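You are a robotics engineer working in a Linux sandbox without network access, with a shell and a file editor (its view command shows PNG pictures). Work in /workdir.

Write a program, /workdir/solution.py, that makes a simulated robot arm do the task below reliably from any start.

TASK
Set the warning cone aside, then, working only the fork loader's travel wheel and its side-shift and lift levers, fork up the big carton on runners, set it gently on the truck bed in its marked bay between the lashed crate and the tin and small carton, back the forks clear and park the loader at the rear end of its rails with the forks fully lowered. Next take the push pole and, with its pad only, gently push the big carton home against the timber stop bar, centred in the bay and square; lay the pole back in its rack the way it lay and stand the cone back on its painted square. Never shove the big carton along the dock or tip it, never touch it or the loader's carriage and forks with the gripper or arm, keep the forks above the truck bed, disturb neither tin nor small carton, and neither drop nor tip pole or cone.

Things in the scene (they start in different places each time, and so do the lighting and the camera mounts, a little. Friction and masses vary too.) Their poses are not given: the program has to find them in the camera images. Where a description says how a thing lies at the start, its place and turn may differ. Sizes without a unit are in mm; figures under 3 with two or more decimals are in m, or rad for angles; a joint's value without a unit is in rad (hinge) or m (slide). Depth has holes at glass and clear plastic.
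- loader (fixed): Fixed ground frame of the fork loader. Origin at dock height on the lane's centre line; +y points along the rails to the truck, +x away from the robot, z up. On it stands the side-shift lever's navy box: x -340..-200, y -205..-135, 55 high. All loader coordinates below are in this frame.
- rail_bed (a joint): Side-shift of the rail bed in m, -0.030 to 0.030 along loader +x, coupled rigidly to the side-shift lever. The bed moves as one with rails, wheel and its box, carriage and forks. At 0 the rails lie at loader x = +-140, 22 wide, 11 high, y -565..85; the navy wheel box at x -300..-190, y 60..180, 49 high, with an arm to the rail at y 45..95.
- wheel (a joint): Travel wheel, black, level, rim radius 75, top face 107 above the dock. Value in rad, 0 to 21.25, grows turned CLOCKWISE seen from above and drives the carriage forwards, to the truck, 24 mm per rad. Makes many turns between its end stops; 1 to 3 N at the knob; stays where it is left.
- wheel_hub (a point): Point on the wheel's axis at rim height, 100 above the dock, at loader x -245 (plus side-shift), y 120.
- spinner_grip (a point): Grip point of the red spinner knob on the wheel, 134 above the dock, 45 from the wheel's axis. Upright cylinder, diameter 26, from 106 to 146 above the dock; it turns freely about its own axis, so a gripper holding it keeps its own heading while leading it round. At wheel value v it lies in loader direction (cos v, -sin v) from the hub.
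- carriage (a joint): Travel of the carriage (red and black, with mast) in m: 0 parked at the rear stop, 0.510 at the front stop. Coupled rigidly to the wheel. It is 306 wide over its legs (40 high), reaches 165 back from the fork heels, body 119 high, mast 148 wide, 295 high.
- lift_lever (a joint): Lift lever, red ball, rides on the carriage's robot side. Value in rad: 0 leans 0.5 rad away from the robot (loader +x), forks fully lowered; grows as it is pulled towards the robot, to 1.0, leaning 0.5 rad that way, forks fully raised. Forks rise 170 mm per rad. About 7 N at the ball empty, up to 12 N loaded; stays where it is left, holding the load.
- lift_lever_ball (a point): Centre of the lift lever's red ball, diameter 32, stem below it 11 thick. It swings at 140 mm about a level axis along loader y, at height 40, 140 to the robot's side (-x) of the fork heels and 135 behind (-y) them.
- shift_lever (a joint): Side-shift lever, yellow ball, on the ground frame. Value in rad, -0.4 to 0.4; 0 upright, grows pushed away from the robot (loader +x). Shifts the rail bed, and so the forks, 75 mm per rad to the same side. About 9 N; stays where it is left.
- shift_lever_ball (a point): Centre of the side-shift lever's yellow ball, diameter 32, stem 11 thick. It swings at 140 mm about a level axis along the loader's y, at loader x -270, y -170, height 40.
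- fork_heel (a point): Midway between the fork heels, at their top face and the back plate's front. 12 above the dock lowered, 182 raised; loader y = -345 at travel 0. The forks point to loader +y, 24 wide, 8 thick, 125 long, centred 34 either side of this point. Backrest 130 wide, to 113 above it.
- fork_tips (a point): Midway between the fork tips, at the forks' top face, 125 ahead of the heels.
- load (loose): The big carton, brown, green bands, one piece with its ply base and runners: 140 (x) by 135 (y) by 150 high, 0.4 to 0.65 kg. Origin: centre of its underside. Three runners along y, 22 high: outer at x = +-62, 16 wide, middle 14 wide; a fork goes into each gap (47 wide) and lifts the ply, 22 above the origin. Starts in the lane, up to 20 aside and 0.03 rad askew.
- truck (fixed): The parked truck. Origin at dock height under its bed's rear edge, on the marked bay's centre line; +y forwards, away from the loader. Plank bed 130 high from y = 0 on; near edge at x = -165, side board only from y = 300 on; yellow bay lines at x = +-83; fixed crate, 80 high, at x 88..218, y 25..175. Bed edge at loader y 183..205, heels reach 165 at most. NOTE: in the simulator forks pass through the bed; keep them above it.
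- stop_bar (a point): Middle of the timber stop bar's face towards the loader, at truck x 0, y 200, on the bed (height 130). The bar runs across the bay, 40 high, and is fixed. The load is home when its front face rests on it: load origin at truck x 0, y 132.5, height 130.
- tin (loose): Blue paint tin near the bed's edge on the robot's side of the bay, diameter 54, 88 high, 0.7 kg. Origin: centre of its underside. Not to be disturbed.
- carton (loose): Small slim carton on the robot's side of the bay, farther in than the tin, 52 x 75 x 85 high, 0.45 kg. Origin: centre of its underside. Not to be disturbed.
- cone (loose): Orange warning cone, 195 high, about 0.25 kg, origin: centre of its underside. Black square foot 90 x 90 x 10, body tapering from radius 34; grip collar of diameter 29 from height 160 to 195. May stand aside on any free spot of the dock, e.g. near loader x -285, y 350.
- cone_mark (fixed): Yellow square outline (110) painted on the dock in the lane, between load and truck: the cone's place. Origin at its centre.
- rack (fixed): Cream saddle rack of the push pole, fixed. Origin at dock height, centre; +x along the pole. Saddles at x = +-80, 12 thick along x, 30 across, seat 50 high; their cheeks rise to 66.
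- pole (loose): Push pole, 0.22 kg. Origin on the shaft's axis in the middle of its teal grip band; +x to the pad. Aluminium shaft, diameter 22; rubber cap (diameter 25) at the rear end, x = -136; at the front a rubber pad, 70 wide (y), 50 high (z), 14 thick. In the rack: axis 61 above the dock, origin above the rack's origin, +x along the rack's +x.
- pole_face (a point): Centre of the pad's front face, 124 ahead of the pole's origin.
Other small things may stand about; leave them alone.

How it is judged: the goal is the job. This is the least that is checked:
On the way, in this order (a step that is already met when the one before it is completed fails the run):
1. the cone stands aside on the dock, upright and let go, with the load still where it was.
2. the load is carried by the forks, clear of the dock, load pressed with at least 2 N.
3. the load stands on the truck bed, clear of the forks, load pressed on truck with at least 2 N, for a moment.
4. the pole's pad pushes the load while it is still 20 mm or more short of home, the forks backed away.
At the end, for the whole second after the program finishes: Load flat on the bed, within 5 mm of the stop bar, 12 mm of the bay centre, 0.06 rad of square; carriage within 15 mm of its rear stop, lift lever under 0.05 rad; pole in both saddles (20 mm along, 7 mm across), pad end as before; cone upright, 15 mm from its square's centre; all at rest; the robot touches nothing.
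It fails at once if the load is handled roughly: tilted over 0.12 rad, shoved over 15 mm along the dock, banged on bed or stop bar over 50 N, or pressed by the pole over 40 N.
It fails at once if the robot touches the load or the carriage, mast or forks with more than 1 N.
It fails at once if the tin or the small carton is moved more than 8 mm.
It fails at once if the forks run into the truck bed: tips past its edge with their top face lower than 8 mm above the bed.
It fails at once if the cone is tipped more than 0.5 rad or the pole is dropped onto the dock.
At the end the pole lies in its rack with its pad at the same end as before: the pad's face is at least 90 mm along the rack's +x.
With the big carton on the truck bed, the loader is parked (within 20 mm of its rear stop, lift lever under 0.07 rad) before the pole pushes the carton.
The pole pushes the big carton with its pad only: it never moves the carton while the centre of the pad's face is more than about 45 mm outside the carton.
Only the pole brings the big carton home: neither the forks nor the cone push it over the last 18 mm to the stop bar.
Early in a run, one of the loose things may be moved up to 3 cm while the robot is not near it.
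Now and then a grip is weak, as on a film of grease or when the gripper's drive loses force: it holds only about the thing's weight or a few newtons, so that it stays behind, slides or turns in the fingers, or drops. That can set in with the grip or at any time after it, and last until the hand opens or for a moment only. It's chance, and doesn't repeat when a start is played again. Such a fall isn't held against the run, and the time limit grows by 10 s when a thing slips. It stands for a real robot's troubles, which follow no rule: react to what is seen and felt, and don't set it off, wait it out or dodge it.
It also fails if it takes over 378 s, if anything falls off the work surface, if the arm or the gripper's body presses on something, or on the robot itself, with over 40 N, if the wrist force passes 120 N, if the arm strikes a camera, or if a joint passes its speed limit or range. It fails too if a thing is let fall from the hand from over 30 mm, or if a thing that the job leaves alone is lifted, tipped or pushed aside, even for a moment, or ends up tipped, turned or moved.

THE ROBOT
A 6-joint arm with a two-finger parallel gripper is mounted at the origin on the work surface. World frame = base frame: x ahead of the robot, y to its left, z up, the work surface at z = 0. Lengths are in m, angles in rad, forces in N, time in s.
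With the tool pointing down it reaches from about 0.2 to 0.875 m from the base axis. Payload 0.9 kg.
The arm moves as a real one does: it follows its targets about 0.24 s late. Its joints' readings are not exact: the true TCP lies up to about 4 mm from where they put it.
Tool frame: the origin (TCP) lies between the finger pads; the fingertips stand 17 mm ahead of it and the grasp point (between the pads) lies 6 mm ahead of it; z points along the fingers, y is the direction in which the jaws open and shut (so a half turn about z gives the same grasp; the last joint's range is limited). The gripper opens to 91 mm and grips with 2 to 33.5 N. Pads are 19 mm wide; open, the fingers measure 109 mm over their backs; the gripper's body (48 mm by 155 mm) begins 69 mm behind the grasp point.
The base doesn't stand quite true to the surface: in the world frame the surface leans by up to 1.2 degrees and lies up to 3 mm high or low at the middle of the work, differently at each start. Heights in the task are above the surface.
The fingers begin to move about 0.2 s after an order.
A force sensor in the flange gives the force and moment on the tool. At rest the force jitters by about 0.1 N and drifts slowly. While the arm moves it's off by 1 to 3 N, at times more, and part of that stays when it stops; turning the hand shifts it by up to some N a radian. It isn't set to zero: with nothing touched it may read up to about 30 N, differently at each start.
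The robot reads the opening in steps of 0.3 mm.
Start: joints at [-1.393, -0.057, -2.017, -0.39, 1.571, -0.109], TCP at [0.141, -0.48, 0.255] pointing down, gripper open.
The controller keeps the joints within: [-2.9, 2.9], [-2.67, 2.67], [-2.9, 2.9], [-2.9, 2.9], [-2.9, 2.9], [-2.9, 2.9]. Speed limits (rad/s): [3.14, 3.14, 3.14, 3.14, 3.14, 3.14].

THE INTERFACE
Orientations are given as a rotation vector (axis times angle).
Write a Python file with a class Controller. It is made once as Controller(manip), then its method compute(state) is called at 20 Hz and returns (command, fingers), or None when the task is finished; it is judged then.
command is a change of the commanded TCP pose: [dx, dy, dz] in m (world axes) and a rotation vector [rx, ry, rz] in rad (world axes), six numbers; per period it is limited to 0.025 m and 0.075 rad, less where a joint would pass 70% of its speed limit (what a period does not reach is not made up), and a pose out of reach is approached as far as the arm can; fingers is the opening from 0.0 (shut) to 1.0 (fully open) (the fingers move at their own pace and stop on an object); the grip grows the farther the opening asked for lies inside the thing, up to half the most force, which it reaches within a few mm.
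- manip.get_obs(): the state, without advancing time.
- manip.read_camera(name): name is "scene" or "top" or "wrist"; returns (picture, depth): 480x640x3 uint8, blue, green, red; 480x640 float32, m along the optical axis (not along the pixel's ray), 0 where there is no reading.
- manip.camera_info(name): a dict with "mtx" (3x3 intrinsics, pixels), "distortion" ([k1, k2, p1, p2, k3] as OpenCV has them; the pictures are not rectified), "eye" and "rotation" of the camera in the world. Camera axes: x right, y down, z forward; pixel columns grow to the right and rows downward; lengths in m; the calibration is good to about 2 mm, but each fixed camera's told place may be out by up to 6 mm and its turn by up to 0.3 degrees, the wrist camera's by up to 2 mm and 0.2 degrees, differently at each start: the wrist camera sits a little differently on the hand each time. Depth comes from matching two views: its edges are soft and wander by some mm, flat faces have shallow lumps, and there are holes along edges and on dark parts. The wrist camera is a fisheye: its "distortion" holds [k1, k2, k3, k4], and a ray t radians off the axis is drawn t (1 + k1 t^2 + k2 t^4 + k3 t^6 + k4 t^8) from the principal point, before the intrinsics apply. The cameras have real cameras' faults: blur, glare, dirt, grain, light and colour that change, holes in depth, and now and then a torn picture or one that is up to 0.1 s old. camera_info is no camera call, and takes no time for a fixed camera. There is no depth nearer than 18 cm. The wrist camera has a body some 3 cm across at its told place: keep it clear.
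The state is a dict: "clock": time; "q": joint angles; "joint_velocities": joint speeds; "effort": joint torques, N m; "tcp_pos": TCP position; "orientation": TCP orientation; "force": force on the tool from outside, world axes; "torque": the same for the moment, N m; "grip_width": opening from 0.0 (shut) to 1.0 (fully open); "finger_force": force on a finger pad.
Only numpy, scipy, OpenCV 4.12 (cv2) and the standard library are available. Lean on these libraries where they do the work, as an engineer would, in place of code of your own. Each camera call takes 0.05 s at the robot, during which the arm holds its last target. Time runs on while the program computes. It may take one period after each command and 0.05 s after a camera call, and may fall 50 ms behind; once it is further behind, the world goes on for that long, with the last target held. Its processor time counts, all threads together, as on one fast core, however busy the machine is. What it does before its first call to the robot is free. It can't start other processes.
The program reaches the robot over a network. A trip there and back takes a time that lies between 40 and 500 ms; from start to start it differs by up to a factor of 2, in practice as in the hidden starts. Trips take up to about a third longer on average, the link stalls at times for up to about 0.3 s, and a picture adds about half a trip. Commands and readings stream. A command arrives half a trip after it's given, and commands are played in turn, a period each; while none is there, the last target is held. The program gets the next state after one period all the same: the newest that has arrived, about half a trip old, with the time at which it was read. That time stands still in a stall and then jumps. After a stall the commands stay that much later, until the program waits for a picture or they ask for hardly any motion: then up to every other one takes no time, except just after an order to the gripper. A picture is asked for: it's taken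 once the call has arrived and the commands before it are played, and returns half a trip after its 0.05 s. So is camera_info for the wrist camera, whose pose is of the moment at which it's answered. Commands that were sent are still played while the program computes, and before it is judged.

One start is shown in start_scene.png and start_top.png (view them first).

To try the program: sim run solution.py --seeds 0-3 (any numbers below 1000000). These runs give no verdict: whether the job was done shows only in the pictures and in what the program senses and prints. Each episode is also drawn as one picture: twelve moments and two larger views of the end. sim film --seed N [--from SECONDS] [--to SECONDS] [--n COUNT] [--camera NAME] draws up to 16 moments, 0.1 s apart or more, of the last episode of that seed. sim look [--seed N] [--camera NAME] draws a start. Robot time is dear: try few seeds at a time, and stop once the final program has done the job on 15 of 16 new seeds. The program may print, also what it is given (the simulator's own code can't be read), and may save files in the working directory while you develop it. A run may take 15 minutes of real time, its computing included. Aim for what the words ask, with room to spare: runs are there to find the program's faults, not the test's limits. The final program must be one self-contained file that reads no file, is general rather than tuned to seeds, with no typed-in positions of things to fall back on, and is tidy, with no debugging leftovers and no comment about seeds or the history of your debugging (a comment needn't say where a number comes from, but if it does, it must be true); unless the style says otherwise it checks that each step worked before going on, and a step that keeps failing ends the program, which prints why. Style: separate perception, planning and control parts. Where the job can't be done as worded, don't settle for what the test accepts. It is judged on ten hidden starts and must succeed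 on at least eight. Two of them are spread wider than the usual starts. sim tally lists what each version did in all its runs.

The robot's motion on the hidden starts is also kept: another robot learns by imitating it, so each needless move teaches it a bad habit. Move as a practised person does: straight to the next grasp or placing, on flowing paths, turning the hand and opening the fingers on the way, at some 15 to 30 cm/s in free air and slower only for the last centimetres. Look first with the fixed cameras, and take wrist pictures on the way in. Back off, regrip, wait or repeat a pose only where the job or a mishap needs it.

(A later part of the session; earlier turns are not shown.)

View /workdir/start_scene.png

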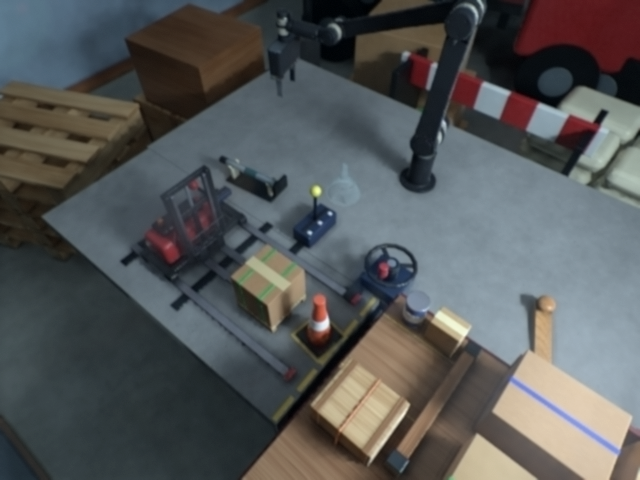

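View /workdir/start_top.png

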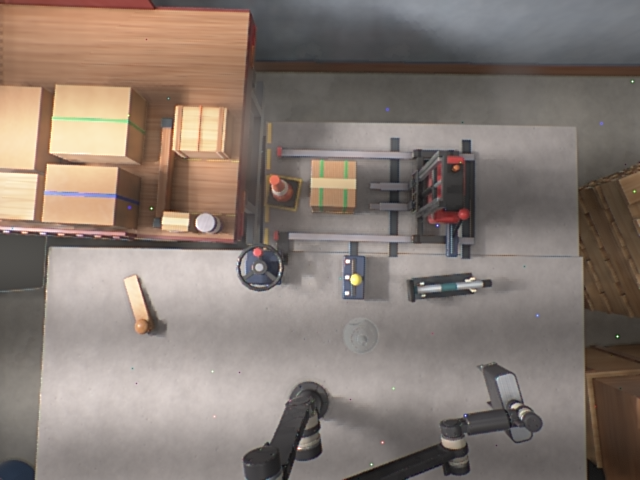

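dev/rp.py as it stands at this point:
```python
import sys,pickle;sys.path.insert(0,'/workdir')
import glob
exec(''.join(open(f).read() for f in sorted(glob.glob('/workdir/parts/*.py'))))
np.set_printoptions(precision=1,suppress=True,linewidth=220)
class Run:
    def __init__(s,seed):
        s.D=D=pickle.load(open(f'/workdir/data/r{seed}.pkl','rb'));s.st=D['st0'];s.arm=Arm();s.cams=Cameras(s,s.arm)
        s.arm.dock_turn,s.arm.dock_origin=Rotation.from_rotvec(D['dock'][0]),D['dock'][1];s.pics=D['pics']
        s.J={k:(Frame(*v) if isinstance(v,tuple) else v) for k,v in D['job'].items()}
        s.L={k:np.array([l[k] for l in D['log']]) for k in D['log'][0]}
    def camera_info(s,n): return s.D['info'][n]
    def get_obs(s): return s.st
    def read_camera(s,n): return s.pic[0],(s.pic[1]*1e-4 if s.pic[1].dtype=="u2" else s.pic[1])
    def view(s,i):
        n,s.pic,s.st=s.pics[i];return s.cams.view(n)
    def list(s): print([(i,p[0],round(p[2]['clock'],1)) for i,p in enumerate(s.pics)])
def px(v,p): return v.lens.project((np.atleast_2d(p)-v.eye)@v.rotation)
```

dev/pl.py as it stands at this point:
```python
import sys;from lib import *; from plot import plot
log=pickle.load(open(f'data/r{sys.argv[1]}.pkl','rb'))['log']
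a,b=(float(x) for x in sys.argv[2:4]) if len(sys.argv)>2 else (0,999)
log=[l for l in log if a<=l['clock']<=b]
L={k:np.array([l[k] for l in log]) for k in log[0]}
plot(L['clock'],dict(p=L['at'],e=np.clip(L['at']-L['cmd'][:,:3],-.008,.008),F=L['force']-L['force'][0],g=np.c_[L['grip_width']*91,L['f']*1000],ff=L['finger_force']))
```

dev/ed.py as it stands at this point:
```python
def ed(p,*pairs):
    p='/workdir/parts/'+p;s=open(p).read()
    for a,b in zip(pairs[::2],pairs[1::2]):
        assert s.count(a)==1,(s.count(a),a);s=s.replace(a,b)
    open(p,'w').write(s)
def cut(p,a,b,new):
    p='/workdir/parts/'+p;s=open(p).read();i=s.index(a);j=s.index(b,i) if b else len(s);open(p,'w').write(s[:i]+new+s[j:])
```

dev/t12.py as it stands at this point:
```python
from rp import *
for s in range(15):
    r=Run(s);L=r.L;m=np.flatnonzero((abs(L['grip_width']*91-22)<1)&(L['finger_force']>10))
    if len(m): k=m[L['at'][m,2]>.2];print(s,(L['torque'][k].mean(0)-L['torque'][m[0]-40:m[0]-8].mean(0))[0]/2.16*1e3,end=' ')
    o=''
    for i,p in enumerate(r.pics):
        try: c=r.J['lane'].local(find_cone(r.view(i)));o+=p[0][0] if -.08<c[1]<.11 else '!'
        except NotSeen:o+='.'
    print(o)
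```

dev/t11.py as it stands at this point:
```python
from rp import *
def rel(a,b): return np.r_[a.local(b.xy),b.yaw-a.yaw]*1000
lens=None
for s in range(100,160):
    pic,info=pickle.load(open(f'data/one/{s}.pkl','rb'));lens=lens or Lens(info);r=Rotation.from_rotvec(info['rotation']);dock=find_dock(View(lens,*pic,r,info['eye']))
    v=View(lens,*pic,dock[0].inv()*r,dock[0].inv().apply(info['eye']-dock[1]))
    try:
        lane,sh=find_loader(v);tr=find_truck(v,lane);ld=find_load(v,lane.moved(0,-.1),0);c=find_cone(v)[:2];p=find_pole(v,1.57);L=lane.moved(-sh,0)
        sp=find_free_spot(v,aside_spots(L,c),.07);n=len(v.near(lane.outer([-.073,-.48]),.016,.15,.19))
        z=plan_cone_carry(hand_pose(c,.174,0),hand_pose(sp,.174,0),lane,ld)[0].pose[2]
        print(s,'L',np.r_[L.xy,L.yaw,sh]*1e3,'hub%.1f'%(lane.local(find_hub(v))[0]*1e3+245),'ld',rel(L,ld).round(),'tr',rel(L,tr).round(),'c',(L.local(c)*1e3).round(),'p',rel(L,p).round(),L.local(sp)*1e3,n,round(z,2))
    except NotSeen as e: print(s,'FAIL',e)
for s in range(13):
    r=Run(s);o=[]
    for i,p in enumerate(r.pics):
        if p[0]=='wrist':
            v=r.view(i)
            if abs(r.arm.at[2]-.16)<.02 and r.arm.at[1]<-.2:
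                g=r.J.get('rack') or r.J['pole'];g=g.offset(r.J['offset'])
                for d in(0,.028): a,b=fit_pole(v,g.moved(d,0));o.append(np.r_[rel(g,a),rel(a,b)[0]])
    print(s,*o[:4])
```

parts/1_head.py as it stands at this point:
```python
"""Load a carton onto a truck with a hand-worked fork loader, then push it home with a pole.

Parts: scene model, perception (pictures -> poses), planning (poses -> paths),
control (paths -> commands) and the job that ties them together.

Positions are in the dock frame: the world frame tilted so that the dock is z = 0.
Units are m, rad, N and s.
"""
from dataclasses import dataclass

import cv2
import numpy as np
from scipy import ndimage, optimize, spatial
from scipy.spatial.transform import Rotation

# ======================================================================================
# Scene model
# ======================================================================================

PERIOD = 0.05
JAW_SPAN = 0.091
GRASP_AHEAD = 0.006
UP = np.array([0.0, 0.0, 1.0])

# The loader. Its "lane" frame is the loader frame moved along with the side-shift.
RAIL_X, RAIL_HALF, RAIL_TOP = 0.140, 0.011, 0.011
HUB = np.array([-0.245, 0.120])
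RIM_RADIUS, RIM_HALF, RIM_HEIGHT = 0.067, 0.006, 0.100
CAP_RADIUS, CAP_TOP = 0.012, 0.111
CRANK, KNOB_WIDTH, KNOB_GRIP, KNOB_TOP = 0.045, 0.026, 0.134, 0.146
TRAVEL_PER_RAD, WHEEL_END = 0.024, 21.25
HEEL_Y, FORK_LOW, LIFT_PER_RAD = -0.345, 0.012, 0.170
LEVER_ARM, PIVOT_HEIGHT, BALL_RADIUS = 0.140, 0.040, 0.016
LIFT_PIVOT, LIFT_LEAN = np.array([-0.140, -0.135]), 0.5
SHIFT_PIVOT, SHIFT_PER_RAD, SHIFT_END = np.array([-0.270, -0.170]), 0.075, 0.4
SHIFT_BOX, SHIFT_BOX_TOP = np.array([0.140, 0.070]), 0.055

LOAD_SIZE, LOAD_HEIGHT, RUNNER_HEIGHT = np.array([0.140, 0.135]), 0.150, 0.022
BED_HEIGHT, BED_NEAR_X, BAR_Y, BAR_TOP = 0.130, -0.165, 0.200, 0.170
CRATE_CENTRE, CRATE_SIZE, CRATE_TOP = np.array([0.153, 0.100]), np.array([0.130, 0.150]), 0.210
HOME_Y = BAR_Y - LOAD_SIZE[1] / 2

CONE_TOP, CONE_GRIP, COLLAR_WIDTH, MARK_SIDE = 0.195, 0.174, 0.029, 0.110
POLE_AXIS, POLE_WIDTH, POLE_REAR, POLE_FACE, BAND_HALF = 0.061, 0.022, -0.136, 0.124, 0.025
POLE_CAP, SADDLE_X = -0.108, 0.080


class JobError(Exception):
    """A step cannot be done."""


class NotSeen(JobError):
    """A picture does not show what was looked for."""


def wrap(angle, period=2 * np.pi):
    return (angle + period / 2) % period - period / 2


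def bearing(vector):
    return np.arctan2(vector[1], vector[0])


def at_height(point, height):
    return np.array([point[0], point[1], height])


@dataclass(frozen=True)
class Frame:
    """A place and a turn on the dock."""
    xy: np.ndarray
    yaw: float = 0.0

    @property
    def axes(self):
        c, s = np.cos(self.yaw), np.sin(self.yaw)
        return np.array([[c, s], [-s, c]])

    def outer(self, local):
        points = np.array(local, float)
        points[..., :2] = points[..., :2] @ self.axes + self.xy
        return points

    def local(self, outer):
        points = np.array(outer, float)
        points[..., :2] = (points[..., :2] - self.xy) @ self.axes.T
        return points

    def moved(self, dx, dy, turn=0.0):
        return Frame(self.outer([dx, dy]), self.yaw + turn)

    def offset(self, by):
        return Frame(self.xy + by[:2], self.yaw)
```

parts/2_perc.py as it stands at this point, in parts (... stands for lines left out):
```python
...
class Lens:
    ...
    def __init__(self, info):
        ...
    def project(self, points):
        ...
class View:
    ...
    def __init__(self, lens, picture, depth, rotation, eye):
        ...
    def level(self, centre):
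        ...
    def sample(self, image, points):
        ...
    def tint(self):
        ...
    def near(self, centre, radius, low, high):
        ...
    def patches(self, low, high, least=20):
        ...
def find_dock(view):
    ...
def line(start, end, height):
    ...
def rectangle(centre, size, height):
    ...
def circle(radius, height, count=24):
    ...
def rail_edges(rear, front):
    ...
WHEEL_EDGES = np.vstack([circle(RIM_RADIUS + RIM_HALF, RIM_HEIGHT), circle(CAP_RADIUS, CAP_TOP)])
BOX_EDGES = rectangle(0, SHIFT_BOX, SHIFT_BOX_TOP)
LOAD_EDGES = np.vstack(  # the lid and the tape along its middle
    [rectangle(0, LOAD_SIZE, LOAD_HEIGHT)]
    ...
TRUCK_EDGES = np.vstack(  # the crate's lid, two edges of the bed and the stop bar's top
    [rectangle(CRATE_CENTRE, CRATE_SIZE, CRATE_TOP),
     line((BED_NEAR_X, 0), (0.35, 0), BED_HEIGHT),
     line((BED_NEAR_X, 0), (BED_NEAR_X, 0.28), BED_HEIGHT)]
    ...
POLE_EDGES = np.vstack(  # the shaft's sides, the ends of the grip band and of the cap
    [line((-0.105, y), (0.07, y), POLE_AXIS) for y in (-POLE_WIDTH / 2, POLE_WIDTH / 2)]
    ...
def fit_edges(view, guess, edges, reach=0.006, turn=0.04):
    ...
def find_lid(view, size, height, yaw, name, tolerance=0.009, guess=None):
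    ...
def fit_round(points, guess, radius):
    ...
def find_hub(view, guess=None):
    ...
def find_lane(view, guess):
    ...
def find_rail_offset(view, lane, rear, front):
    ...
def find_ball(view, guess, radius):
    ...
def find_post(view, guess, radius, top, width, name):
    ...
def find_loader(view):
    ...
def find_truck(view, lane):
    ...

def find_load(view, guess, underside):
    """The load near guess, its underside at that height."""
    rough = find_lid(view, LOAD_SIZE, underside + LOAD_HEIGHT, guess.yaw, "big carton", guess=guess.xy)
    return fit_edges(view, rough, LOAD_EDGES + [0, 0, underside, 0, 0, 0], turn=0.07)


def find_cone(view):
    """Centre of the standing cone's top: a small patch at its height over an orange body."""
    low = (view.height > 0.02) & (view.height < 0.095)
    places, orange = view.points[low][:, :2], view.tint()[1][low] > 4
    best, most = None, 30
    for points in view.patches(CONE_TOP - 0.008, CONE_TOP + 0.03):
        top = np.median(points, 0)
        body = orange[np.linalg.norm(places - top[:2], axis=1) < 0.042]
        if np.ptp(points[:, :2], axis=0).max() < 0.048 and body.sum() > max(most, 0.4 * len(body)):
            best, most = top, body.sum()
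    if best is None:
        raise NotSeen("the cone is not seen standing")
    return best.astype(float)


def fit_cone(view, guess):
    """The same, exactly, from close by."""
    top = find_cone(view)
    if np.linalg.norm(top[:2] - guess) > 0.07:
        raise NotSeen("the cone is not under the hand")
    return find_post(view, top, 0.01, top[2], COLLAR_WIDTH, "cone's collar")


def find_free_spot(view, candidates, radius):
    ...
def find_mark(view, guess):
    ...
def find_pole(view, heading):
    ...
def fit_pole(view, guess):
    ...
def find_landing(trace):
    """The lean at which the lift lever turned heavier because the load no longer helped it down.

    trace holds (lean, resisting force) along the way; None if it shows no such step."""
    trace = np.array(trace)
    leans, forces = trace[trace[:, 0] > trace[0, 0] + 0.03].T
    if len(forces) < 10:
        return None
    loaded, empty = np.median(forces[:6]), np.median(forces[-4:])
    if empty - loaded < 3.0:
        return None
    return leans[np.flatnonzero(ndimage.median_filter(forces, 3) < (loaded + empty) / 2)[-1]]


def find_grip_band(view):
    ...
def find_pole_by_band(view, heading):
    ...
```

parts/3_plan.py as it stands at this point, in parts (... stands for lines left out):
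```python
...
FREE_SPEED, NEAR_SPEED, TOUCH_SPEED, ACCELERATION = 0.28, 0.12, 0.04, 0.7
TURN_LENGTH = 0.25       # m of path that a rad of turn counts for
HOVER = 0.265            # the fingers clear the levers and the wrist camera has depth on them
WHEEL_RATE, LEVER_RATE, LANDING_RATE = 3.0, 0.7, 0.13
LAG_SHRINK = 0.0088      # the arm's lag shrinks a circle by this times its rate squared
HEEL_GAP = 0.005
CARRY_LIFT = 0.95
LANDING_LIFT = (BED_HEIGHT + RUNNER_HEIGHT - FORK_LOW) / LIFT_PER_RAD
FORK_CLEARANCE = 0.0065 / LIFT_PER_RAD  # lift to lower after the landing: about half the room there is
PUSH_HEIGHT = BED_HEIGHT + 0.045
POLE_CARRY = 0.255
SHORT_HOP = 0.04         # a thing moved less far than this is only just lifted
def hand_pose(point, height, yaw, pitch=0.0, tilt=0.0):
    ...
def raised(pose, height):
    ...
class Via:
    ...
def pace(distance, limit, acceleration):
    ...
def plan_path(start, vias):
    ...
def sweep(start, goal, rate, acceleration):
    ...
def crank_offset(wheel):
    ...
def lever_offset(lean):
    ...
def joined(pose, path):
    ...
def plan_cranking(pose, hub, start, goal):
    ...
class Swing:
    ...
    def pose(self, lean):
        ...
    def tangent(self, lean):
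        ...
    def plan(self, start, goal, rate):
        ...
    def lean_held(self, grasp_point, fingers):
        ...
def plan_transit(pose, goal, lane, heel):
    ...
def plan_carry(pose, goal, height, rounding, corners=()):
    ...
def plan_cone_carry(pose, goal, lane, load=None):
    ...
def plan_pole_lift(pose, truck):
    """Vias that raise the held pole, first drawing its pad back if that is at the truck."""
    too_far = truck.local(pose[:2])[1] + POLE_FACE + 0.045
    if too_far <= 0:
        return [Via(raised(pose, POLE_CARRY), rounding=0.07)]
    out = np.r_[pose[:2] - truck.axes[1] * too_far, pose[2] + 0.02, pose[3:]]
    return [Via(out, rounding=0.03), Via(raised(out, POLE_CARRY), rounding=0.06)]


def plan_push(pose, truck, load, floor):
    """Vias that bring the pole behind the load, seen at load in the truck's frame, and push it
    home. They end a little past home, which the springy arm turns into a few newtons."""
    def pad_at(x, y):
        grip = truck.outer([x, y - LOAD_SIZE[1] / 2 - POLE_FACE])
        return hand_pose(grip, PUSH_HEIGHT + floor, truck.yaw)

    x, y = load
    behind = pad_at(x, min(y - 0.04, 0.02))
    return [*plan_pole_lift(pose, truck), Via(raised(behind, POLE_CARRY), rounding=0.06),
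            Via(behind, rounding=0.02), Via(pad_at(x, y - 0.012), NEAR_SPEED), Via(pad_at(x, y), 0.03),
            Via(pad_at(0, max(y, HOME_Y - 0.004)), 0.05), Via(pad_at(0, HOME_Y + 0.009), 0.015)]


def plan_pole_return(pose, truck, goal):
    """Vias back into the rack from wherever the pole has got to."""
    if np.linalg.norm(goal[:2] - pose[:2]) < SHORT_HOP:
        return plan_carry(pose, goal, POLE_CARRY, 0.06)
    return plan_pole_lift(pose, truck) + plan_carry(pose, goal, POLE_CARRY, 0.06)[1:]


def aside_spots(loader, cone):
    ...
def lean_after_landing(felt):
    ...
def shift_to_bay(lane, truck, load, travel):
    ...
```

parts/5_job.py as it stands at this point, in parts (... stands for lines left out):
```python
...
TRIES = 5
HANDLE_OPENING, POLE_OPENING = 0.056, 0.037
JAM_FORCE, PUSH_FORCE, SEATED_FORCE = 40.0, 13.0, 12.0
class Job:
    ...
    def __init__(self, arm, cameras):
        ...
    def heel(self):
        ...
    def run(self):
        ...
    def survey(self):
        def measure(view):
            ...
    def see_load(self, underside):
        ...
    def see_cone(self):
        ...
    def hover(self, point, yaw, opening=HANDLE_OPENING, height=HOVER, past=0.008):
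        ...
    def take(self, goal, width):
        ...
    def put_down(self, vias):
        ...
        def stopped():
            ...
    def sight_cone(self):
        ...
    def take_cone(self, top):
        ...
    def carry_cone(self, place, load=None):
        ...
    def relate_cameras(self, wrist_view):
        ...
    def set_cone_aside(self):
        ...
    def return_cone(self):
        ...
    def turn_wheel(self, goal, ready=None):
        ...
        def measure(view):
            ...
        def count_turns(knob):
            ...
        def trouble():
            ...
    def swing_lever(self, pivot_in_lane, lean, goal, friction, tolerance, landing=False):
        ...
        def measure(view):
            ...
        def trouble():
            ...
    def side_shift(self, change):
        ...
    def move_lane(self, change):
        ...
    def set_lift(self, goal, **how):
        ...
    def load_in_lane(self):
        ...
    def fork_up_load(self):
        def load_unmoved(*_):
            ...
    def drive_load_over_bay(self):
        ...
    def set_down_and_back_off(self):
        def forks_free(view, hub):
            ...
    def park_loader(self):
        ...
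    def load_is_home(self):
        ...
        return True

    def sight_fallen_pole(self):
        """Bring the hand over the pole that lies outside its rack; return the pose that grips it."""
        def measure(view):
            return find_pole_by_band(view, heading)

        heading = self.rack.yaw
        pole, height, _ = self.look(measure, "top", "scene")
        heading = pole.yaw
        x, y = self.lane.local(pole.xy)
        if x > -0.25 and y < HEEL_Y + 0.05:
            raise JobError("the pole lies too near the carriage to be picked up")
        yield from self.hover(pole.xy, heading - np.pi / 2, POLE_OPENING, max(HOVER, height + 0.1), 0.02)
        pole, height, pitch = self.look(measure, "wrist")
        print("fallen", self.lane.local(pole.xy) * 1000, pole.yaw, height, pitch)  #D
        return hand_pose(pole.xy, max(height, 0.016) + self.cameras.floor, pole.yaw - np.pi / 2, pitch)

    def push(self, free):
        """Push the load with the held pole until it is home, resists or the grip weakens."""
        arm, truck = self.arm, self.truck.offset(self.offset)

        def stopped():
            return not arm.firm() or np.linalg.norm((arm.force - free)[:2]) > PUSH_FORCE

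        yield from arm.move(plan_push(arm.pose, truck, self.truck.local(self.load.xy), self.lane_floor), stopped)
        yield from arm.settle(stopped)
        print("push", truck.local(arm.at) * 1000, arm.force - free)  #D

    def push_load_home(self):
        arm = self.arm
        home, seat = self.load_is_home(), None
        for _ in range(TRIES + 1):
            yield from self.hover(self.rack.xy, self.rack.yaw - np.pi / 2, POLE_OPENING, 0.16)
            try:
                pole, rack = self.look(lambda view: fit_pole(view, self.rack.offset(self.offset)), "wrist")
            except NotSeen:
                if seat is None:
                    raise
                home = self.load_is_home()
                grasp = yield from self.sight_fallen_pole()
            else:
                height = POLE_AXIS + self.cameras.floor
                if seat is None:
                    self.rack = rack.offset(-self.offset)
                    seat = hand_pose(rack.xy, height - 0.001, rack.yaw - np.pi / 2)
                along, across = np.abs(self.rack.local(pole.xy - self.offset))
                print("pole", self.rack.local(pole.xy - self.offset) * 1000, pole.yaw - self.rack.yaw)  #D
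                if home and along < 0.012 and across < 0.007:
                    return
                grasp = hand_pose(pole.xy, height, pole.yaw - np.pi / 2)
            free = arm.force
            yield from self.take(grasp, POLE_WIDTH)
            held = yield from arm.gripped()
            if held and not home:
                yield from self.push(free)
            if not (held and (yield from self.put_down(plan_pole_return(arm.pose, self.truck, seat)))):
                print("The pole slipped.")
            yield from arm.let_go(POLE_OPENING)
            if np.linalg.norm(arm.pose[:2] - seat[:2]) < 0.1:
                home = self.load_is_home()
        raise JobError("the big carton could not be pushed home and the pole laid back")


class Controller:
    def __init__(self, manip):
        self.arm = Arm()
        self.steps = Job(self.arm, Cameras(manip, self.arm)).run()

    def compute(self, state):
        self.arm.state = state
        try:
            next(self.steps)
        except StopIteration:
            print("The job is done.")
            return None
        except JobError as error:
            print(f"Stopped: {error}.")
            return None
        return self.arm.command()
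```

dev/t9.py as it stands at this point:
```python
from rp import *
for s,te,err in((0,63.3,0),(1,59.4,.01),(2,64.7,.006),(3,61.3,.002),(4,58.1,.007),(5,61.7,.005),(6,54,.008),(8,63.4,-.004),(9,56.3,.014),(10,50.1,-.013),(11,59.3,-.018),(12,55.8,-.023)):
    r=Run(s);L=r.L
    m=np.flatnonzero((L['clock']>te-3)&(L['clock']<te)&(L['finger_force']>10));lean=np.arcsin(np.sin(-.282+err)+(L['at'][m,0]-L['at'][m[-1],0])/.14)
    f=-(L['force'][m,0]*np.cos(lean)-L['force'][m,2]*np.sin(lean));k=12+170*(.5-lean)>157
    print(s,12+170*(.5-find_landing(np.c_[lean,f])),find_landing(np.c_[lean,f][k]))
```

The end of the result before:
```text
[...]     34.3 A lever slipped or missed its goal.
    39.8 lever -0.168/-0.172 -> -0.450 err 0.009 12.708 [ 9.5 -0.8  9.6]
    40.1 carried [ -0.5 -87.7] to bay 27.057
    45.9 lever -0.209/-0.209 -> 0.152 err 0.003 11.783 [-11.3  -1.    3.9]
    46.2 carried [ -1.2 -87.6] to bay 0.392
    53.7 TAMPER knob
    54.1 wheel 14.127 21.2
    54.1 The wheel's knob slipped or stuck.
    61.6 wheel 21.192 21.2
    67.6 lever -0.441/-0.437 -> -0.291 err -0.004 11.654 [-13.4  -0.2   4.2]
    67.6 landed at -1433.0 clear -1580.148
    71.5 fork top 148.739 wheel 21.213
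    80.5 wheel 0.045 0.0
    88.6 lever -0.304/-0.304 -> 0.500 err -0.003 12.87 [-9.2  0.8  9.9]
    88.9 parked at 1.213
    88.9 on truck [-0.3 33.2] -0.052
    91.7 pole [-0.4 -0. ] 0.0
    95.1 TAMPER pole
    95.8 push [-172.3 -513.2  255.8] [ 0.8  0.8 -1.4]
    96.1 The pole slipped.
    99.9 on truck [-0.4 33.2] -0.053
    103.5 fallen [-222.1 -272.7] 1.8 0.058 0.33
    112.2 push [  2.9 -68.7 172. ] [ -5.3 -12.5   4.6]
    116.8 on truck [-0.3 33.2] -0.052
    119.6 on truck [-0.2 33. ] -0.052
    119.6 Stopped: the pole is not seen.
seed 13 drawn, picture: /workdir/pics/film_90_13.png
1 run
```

```bash
cd /workdir; sim film --seed 13 --from 104 --to 118 --n 12; cat > dev/t13.py <<'E'
from rp import *
r=Run(13);r.list();ims=[]
for i,p in enumerate(r.pics):
    if p[0]=='wrist' and (102<p[2]['clock']<105 or 118<p[2]['clock']<120.1) or i==len(r.pics)-2:
        v=r.view(i);ims.append(np.hstack([r.pic[0],cv2.applyColorMap(np.clip(np.nan_to_num(v.height)/.25*255,0,255).astype('u1'),cv2.COLORMAP_TURBO)]))
cv2.imwrite('pics/a.png',np.vstack(ims))
L=r.L;m=(L['clock']>65.3)&(L['clock']<67.7);print(np.c_[L['at'][m,0]*1e3,(L['force'][m]-L['force'][m][0])@[-.94,0,-.35]].T)
for s in(7,9,11):
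  r=Run(s)
  for i,p in enumerate(r.pics):
    try: c=r.J['lane'].local(find_cone(r.view(i)));(-.08<c[1]<.11) or print(s,i,p[0],c*1e3)
    except NotSeen:pass
E
python3 dev/t13.py;python3 dev/pl.py 13 103 119
```

View /workdir/pics/a.png

View /workdir/pics/part_2_13.png

View /workdir/pics/p.png

```text
picture: /workdir/pics/part_2_13.png
[(0, 'top', 0.4), (1, 'top', 0.8), (2, 'wrist', 5.5), (3, 'top', 6.8), (4, 'top', 11.4), (5, 'wrist', 13.8), (6, 'top', 17.6), (7, 'wrist', 20.4), (8, 'top', 22.0), (9, 'wrist', 30.3), (10, 'wrist', 36.7), (11, 'top', 40.4), (12, 'wrist', 42.6), (13, 'top', 46.5), (14, 'wrist', 49.3), (15, 'wrist', 56.4), (16, 'wrist', 64.0), (17, 'wrist', 70.3), (18, 'wrist', 84.7), (19, 'top', 89.2), (20, 'wrist', 92.0), (21, 'wrist', 100.2), (22, 'wrist', 100.4), (23, 'wrist', 100.7), (24, 'top', 100.9), (25, 'top', 101.2), (26, 'wrist', 103.8), (27, 'top', 117.3), (28, 'wrist', 120.0), (29, 'wrist', 120.2), (30, 'wrist', 120.4), (31, 'top', 120.7), (32, 'top', 120.9), (33, 'scene', 121.2), (34, 'top', 121.4), (35, 'scene', 121.7), (36, 'top', 121.9), (37, 'scene', 122.2)]
[[507.8 507.8 507.8 507.9 507.9 507.9 507.9 508.2 508.2 508.2 508.2 508.2 508.3 508.3 508.3 508.3 508.3 508.7 509.2 509.8 510.3 511.  511.8 512.6 513.2 514.5 515.3 516.3 516.9 517.9 518.9 519.8 520.5 521.4 521.9 523.1
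  523.8 524.5 524.7 525.1 525.4 525.6 525.9 526.  526.1 526.2 526.3 526.3]
 [  0.   -0.6  -0.3  -0.1   0.1   0.4   0.3  -2.4  -1.   -1.   -1.   -1.3  -1.2  -1.   -0.4   0.3   1.8   4.7   5.5   7.2   7.4   8.2   7.8   7.6   7.1   7.7   7.8   8.2   8.1   7.9   7.7   7.7   7.6   7.3   7.4   7.
    7.6  10.9  11.8  11.5  11.6  11.8  12.2  12.   12.2  11.7  12.   12.2]]
7 7 wrist [ -22.  -209.7  196.5]
7 9 wrist [-290.7 -169.2  192.2]
7 14 wrist [-179.8 -478.4  188.2]
7 19 wrist [-259.1 -159.6  188.9]
7 20 wrist [-259.3 -159.5  189. ]
7 21 wrist [-259.  -159.7  188.9]
7 23 wrist [-259.  -161.2  189.2]
7 24 wrist [-258.9 -161.1  189.6]
7 25 wrist [-260.3 -160.9  189.4]
7 27 wrist [-259.1 -162.8  189.8]
7 28 wrist [-259.7 -162.   189.9]
7 29 wrist [-259.6 -161.9  189.9]
9 4 top [-290.  -170.1  189.6]
9 10 top [-239.4 -169.3  191.8]
9 19 top [-277.3 -168.1  192. ]
11 5 wrist [-260.5 -169.   192.1]
11 9 wrist [ -32.5 -204.7  197.5]
11 11 wrist [-300.9 -169.   191. ]
11 16 wrist [-176.5 -477.3  188.5]
11 23 wrist [-260.  -157.9  188.9]
```

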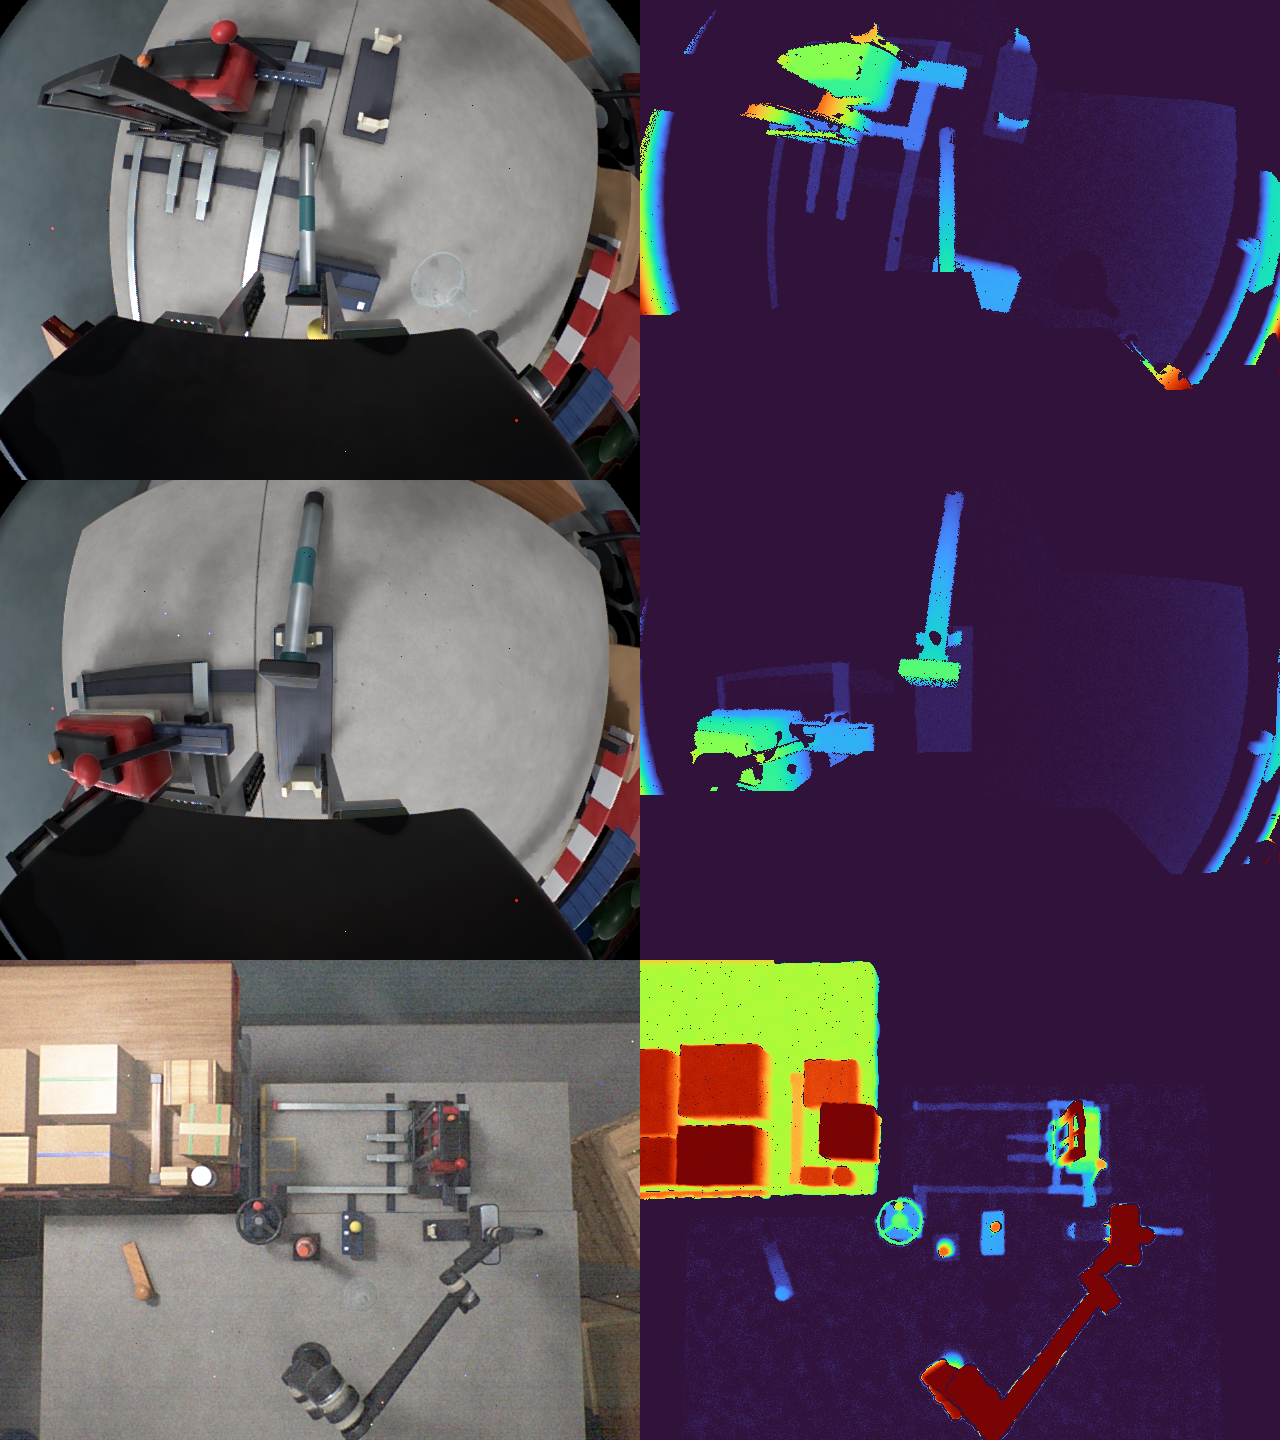

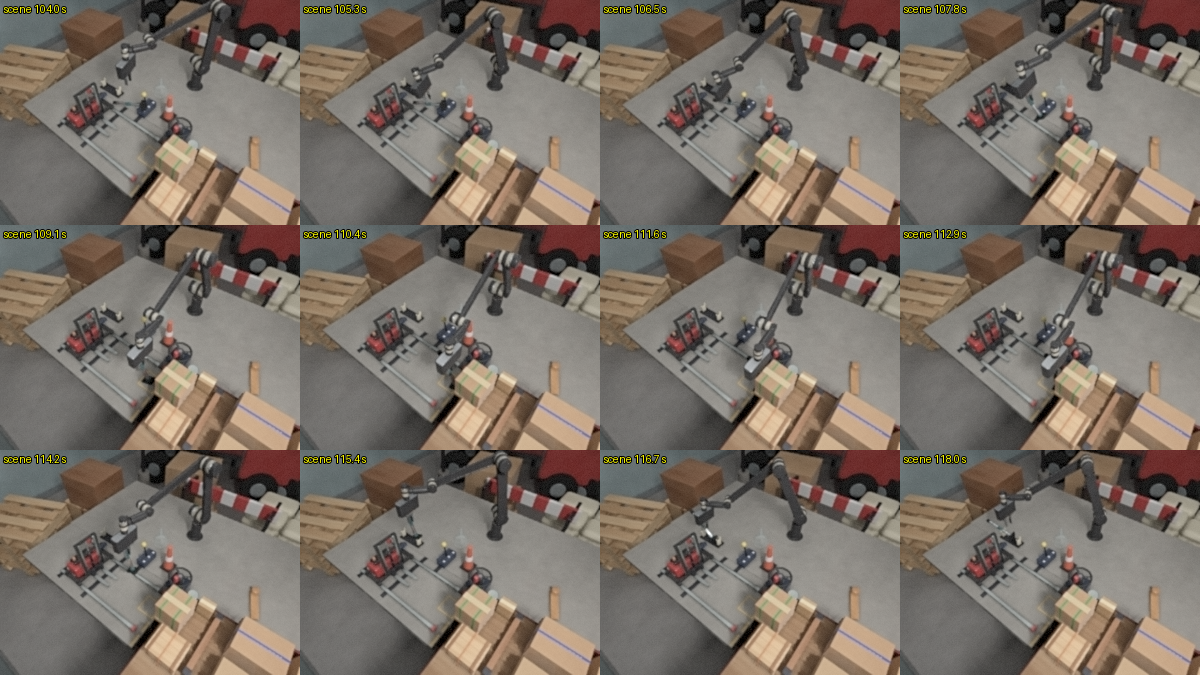

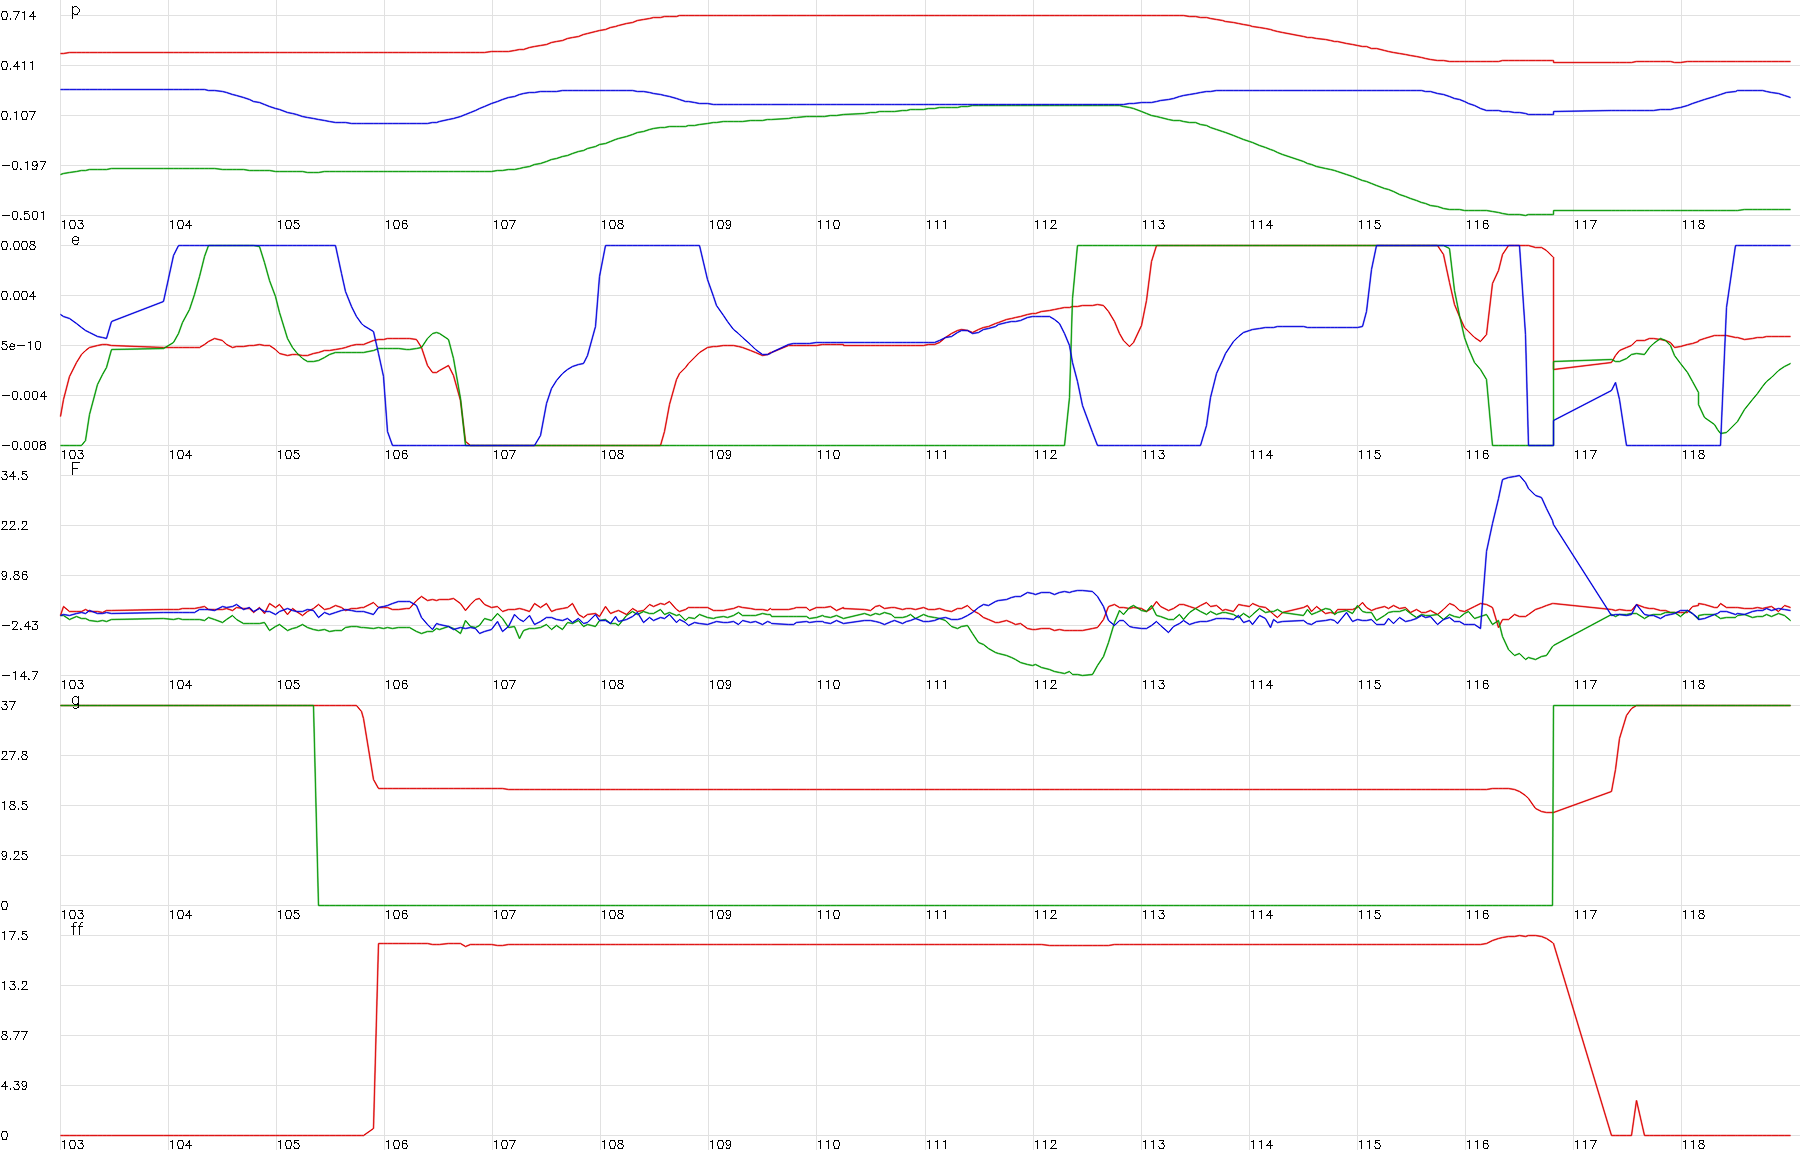

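```bash
cd /workdir/dev; python3 - <<'E'
from ed import *
ed('1_head.py',"POLE_CAP, SADDLE_X = -0.108, 0.080","POLE_CAP, POLE_BALANCE, SADDLE_X = -0.108, 0.020, 0.080")
ed('2_perc.py','''def find_cone(view):''','''def find_cone(view, guess=None):''',
'''    places, orange = view.points[low][:, :2], view.tint()[1][low] > 4
''','''    _, red, yellow = view.tint()
    places, orange = view.points[low][:, :2], (red[low] > 4) & (yellow[low] > 2)
''','''        body = orange[''','''        if guess is not None and np.linalg.norm(top[:2] - guess) > 0.07:
            continue
        body = orange[''','''    top = find_cone(view)
    if np.linalg.norm(top[:2] - guess) > 0.07:
        raise NotSeen("the cone is not under the hand")
''','''    top = find_cone(view, guess)
''','''    loaded, empty = np.median(forces[:6]), np.median(forces[-4:])
    if empty - loaded < 3.0:
        return None
    return leans[np.flatnonzero(ndimage.median_filter(forces, 3) < (loaded + empty) / 2)[-1]]''','''    forces = ndimage.median_filter(forces, 5)
    loaded, empty = forces.min(), forces[-1]
    if empty - loaded < 2.5:
        return None
    return leans[np.flatnonzero(forces < (loaded + empty) / 2)[-1]]''')
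open('/workdir/parts/2_perc.py','a').write('''def find_pole_in_hand(view):
    """How far along the pole it is gripped and how it is pitched, from a view in the hand's frame."""
    grips, pitches = np.mgrid[-0.02:0.06:0.002, -0.6:1.0:0.025].reshape(2, -1)
    stations = np.arange(POLE_REAR + 0.002, 0.0, 0.003)
    ahead = np.c_[np.zeros(len(pitches)), np.cos(pitches), np.sin(pitches)][:, None]
    axis = ahead * (stations - grips[:, None])[..., None]
    aside = np.cross(ahead, view.eye)
    aside /= np.linalg.norm(aside, axis=2, keepdims=True)
    radius = np.where(stations < POLE_CAP, 0.0125, POLE_WIDTH / 2)[:, None]

    light = np.log(view.sample(view.lab, axis + np.cross(aside, ahead) * radius)[..., 0] + 10)
    metal = (stations > POLE_CAP) & (stations < -BAND_HALF)
    scores = light @ (metal - metal.mean()) / (len(metal) * metal.std() * (light.std(1) + 0.05))
    for side in (-aside, aside):
        inner, outer = (view.sample(view.lab, (axis + side * radius * scale)[:, ::3]) for scale in (0.9, 1.1))
        scores += 0.3 * np.tanh(np.linalg.norm(inner - outer, axis=2) / 25).mean(1)
    return grips[scores.argmax()], pitches[scores.argmax()]


''')
ed('4_ctl.py','''    def look(''','''    def hand_view(self):
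        """A wrist view in the hand's frame: origin at the grasp point, axes as for an unturned hand."""
        picture, depth = self.manip.read_camera("wrist")
        return View(self.lenses["wrist"], picture, depth, HAND_DOWN * self.mount[0],
                    HAND_DOWN.apply(self.mount[1] - GRASP_AHEAD * UP))

    def look(''')
cut('3_plan.py','def plan_push(','def plan_pole_return','''def pole_grasp(pole, height, pitch=0.0, grip=POLE_BALANCE, turned=0.0):
    """The hand's pose for a pole that is gripped at grip along it and turned in the fingers."""
    return hand_pose(pole.outer([grip * np.cos(pitch), 0]), height + grip * np.sin(pitch),
                     pole.yaw - np.pi / 2, pitch - turned)


def pushing_pose(truck, floor, x, y):
    """The hand's pose when the pad meets a load that stands at (x, y) on the truck."""
    return pole_grasp(truck.moved(x, y - LOAD_SIZE[1] / 2 - POLE_FACE, np.pi / 2), PUSH_HEIGHT + floor)


def plan_push_approach(pose, truck, floor, x, y):
    """Vias that bring the pad behind the load, short of the bed's edge."""
    behind = pushing_pose(truck, floor, x, min(y - 0.03, 0.03))
    return [*plan_pole_lift(pose, truck), Via(raised(behind, POLE_CARRY), rounding=0.07), Via(behind)]


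def plan_push(truck, floor, x, y):
    """Vias that end a little past home, which the springy arm turns into a few newtons."""
    stages = [(x, y - 0.01, NEAR_SPEED), (x, y, 0.03),
              (0, max(y, HOME_Y - 0.004), 0.05), (0, HOME_Y + 0.008, 0.015)]
    return [Via(pushing_pose(truck, floor, *place), speed) for *place, speed in stages]


''')
ed('3_plan.py',"+ POLE_FACE + 0.045","+ POLE_FACE - POLE_BALANCE + 0.045")
cut('5_job.py','        heading = self.rack.yaw','class Controller','''        heading = self.rack.yaw
        pole, height, _ = self.look(measure, "top", "wrist", "scene")
        heading = pole.yaw
        x, y = self.lane.local(pole.xy)
        if x > -0.21 and -0.21 < y - self.heel < 0.03:
            raise JobError("the pole lies too near the carriage to be picked up")
        yield from self.hover(pole.xy, heading - np.pi / 2, POLE_OPENING, max(HOVER, height + 0.1), 0.02)
        pole, height, pitch = self.look(measure, "wrist")
        print("fallen", self.lane.local(pole.xy) * 1000, pole.yaw, height, pitch)  #D
        return pole_grasp(pole, max(height, 0.014) + self.cameras.floor, pitch)

    def push(self, free):
        """Push the load with the held pole, unless the grip weakens or the pole has moved in it."""
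        arm = self.arm
        place = self.truck.offset(self.offset), self.lane_floor, *self.truck.local(self.load.xy)

        def stopped():
            return not arm.firm() or np.linalg.norm((arm.force - free)[:2]) > PUSH_FORCE

        if (yield from arm.move(plan_push_approach(arm.pose, *place), stopped)):
            return
        if self.pole_slippage() is None:
            yield from arm.move(plan_push(*place), stopped)
            yield from arm.hold(0.2, stopped)
        print("push", place[0].local(arm.at) * 1000, arm.force - free)  #D

    def pole_slippage(self):
        """Where the pole is gripped and how it is turned, if it has moved in the fingers."""
        grip, turned = find_pole_in_hand(self.cameras.hand_view())
        print("in hand", grip, turned)  #D
        if abs(grip - POLE_BALANCE) < 0.009 and abs(turned) < 0.13:
            return None
        return grip, max(turned, -0.4)

    def lay_pole(self, height):
        """Lay the held pole in its rack; False if it is lost on the way."""
        if self.arm.empty():
            return False
        grip, turned = self.pole_slippage() or (POLE_BALANCE, 0.0)
        goal = pole_grasp(self.rack.offset(self.offset), height - 0.001, 0.0, grip, turned)
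        return (yield from self.put_down(plan_pole_return(self.arm.pose, self.truck, goal)))

    def push_load_home(self):
        arm = self.arm
        home, rack_height = self.load_is_home(), None
        for _ in range(TRIES + 1):
            yield from self.hover(self.rack.xy, self.rack.yaw - np.pi / 2, POLE_OPENING, 0.16, POLE_BALANCE)
            if home is None:
                home = self.load_is_home()
            try:
                pole, rack = self.look(lambda view: fit_pole(view, self.rack.offset(self.offset)), "wrist")
            except NotSeen:
                if rack_height is None:
                    raise
                grasp = yield from self.sight_fallen_pole()
            else:
                if rack_height is None:
                    self.rack, rack_height = rack.offset(-self.offset), POLE_AXIS + self.cameras.floor
                along, across = np.abs(self.rack.local(pole.xy - self.offset))
                print("pole", self.rack.local(pole.xy - self.offset) * 1000, pole.yaw - self.rack.yaw)  #D
                if home and along < 0.012 and across < 0.007:
                    return
                grasp = pole_grasp(pole, rack_height)
            free = arm.force
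            yield from self.take(grasp, POLE_WIDTH)
            held = yield from arm.gripped()
            if held and not home:
                yield from self.push(free)
            laid = held and (yield from self.lay_pole(rack_height))
            yield from arm.let_go(POLE_OPENING)
            if laid:
                home = self.load_is_home()
            else:
                print("The pole slipped.")
                home = None  # the arm may hide the load until it is back at the rack
        raise JobError("the big carton could not be pushed home and the pole laid back")


''')
E
cd ..; sed -i 's/(12,55.8,-.023)/(12,55.8,-.023),(13,67.6,-.013)/; s/f=-(L\[.force.\]\[m,0\]\*np.cos(lean)-L\[.force.\]\[m,2\]/F=L["force"][m]-L["force"][m[0]-25];f=-(F[:,0]*np.cos(lean)-F[:,2]/' dev/t9.py; python3 dev/t9.py; python3 dev/t12.py | cut -d' ' -f1,3;  python3 dev/t11.py | grep -c FAIL
cat > dev/t14.py <<'E'
from rp import *
import time
for s in range(7):
    r=Run(s);r.view(3)
    for i,p in enumerate(r.pics):
        if p[0]=='wrist' and p[2]['finger_force']>5:
            r.pic=p[1];t=time.time();print(s,'%.3f %.3f'%find_pole_in_hand(r.cams.hand_view()),round(time.time()-t,2))
E
python3 dev/t14.py
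```

```text
0 153.42566154567044 None
1 154.6614356402769 None
2 150.57608676932364 None
3 151.99406722777186 None
4 154.9954235268777 None
5 151.47363857527458 None
6 150.87432924618884 None
8 152.90241709224233 None
9 151.20580905025236 None
10 155.64014972388662 None
11 151.00289145543792 None
12 152.66337692928437 None
13 150.24390627239995 None
0 tttw....tw!t.twww.tt...tww
1 tttw....tw!t.twww.t...twww
2 tttw.w....tw.t.twww.t...tww
3 tttw....tw.t.twww.t...tww
4 tttw....tw!t.twww.t...tww
5 tttw....tw.t!twww.t...tww
6 tttw...w.t.twww!t...twwww
7 ttw..wt!t!twww.t.t.wwwtwwwtwwww
8 ttw.w..twt!t.twww.t.t.ww
9 ttw...twt.t.twww.t.t.ww
10 ttw...twt!twww.t.t.ww
11 ttw...twt.t.twww.t.t.t.ww
12 ttw...twt.t.twww.t.t.ww
13 ttw...twt!.t.twwww.t....tt.t...ttststs
14 ttw...twt.t.twww.t....tt.t.t.t.ww
1
0 0.000 0.050 0.04
0 0.000 0.050 0.03
1 -0.002 -0.075 0.04
1 -0.002 -0.025 0.03
2 0.000 0.050 0.03
2 0.000 0.050 0.03
3 -0.002 0.000 0.03
4 0.000 0.025 0.03
4 0.000 0.000 0.03
5 0.000 0.075 0.03
5 0.000 0.050 0.03
6 0.000 0.050 0.03
6 0.000 0.025 0.03
```

```bash
cd /workdir; python3 dev/t11.py | grep FAIL; cat > dev/t15.py <<'E'
from rp import *
lens=None;o=[]
for s in range(100,160):
    pic,info=pickle.load(open(f'data/one/{s}.pkl','rb'));lens=lens or Lens(info);r=Rotation.from_rotvec(info['rotation']);dock=find_dock(View(lens,*pic,r,info['eye']))
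    v=View(lens,*pic,dock[0].inv()*r,dock[0].inv().apply(info['eye']-dock[1]));lane,_=find_loader(v);_,red,yel=v.tint()
    for P in v.patches(.187,.225):
        if np.ptp(P[:,:2],axis=0).max()<.048:
            t=np.median(P,0);d=np.linalg.norm(v.points[...,:2]-t[:2],axis=2);m=(d<.042)&(v.height>.02)&(v.height<.095);g=(d<.045)&(v.height>.065)&(v.height<.15)
            l=lane.local(t);o.append((abs(l[0])<.05 and abs(l[1]-.06)<.03,s,len(P),m.sum(),np.median(red[m]) if m.any() else 0,np.median(yel[m]) if m.any() else 0,g.sum(),(g&(abs(d-(.0353-.13*v.height))<.007)).sum()))
o=np.array(o)
for k in(0,1): print(k,(o[:,0]==k).sum());print(np.percentile(o[o[:,0]==k],[0,5,50,95,100],axis=0))
E
python3 dev/t15.py
```

```text
116 FAIL the cone is not seen standing
0 175
[[  0.  100.   16.    0.   -3.4 -13.2   0.    0. ]
 [  0.  103.7  19.    0.   -1.6 -10.4   0.    0. ]
 [  0.  130.   34.  236.    0.   -2.3  59.   33. ]
 [  0.  156.   49.3 407.3   3.4   1.  203.3  61. ]
 [  0.  159.   54.  414.   10.7  16.8 383.  100. ]]
1 60
[[  1.  100.   36.  160.    7.4   0.9 143.  126. ]
 [  1.  103.   41.9 166.9  11.5   6.3 145.8 140.9]
 [  1.  129.5  51.  182.   17.7  13.6 162.  160. ]
 [  1.  156.1  60.1 200.1  22.3  17.3 182.1 179.2]
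 [  1.  159.   63.  203.   23.9  19.1 198.  186. ]]
```

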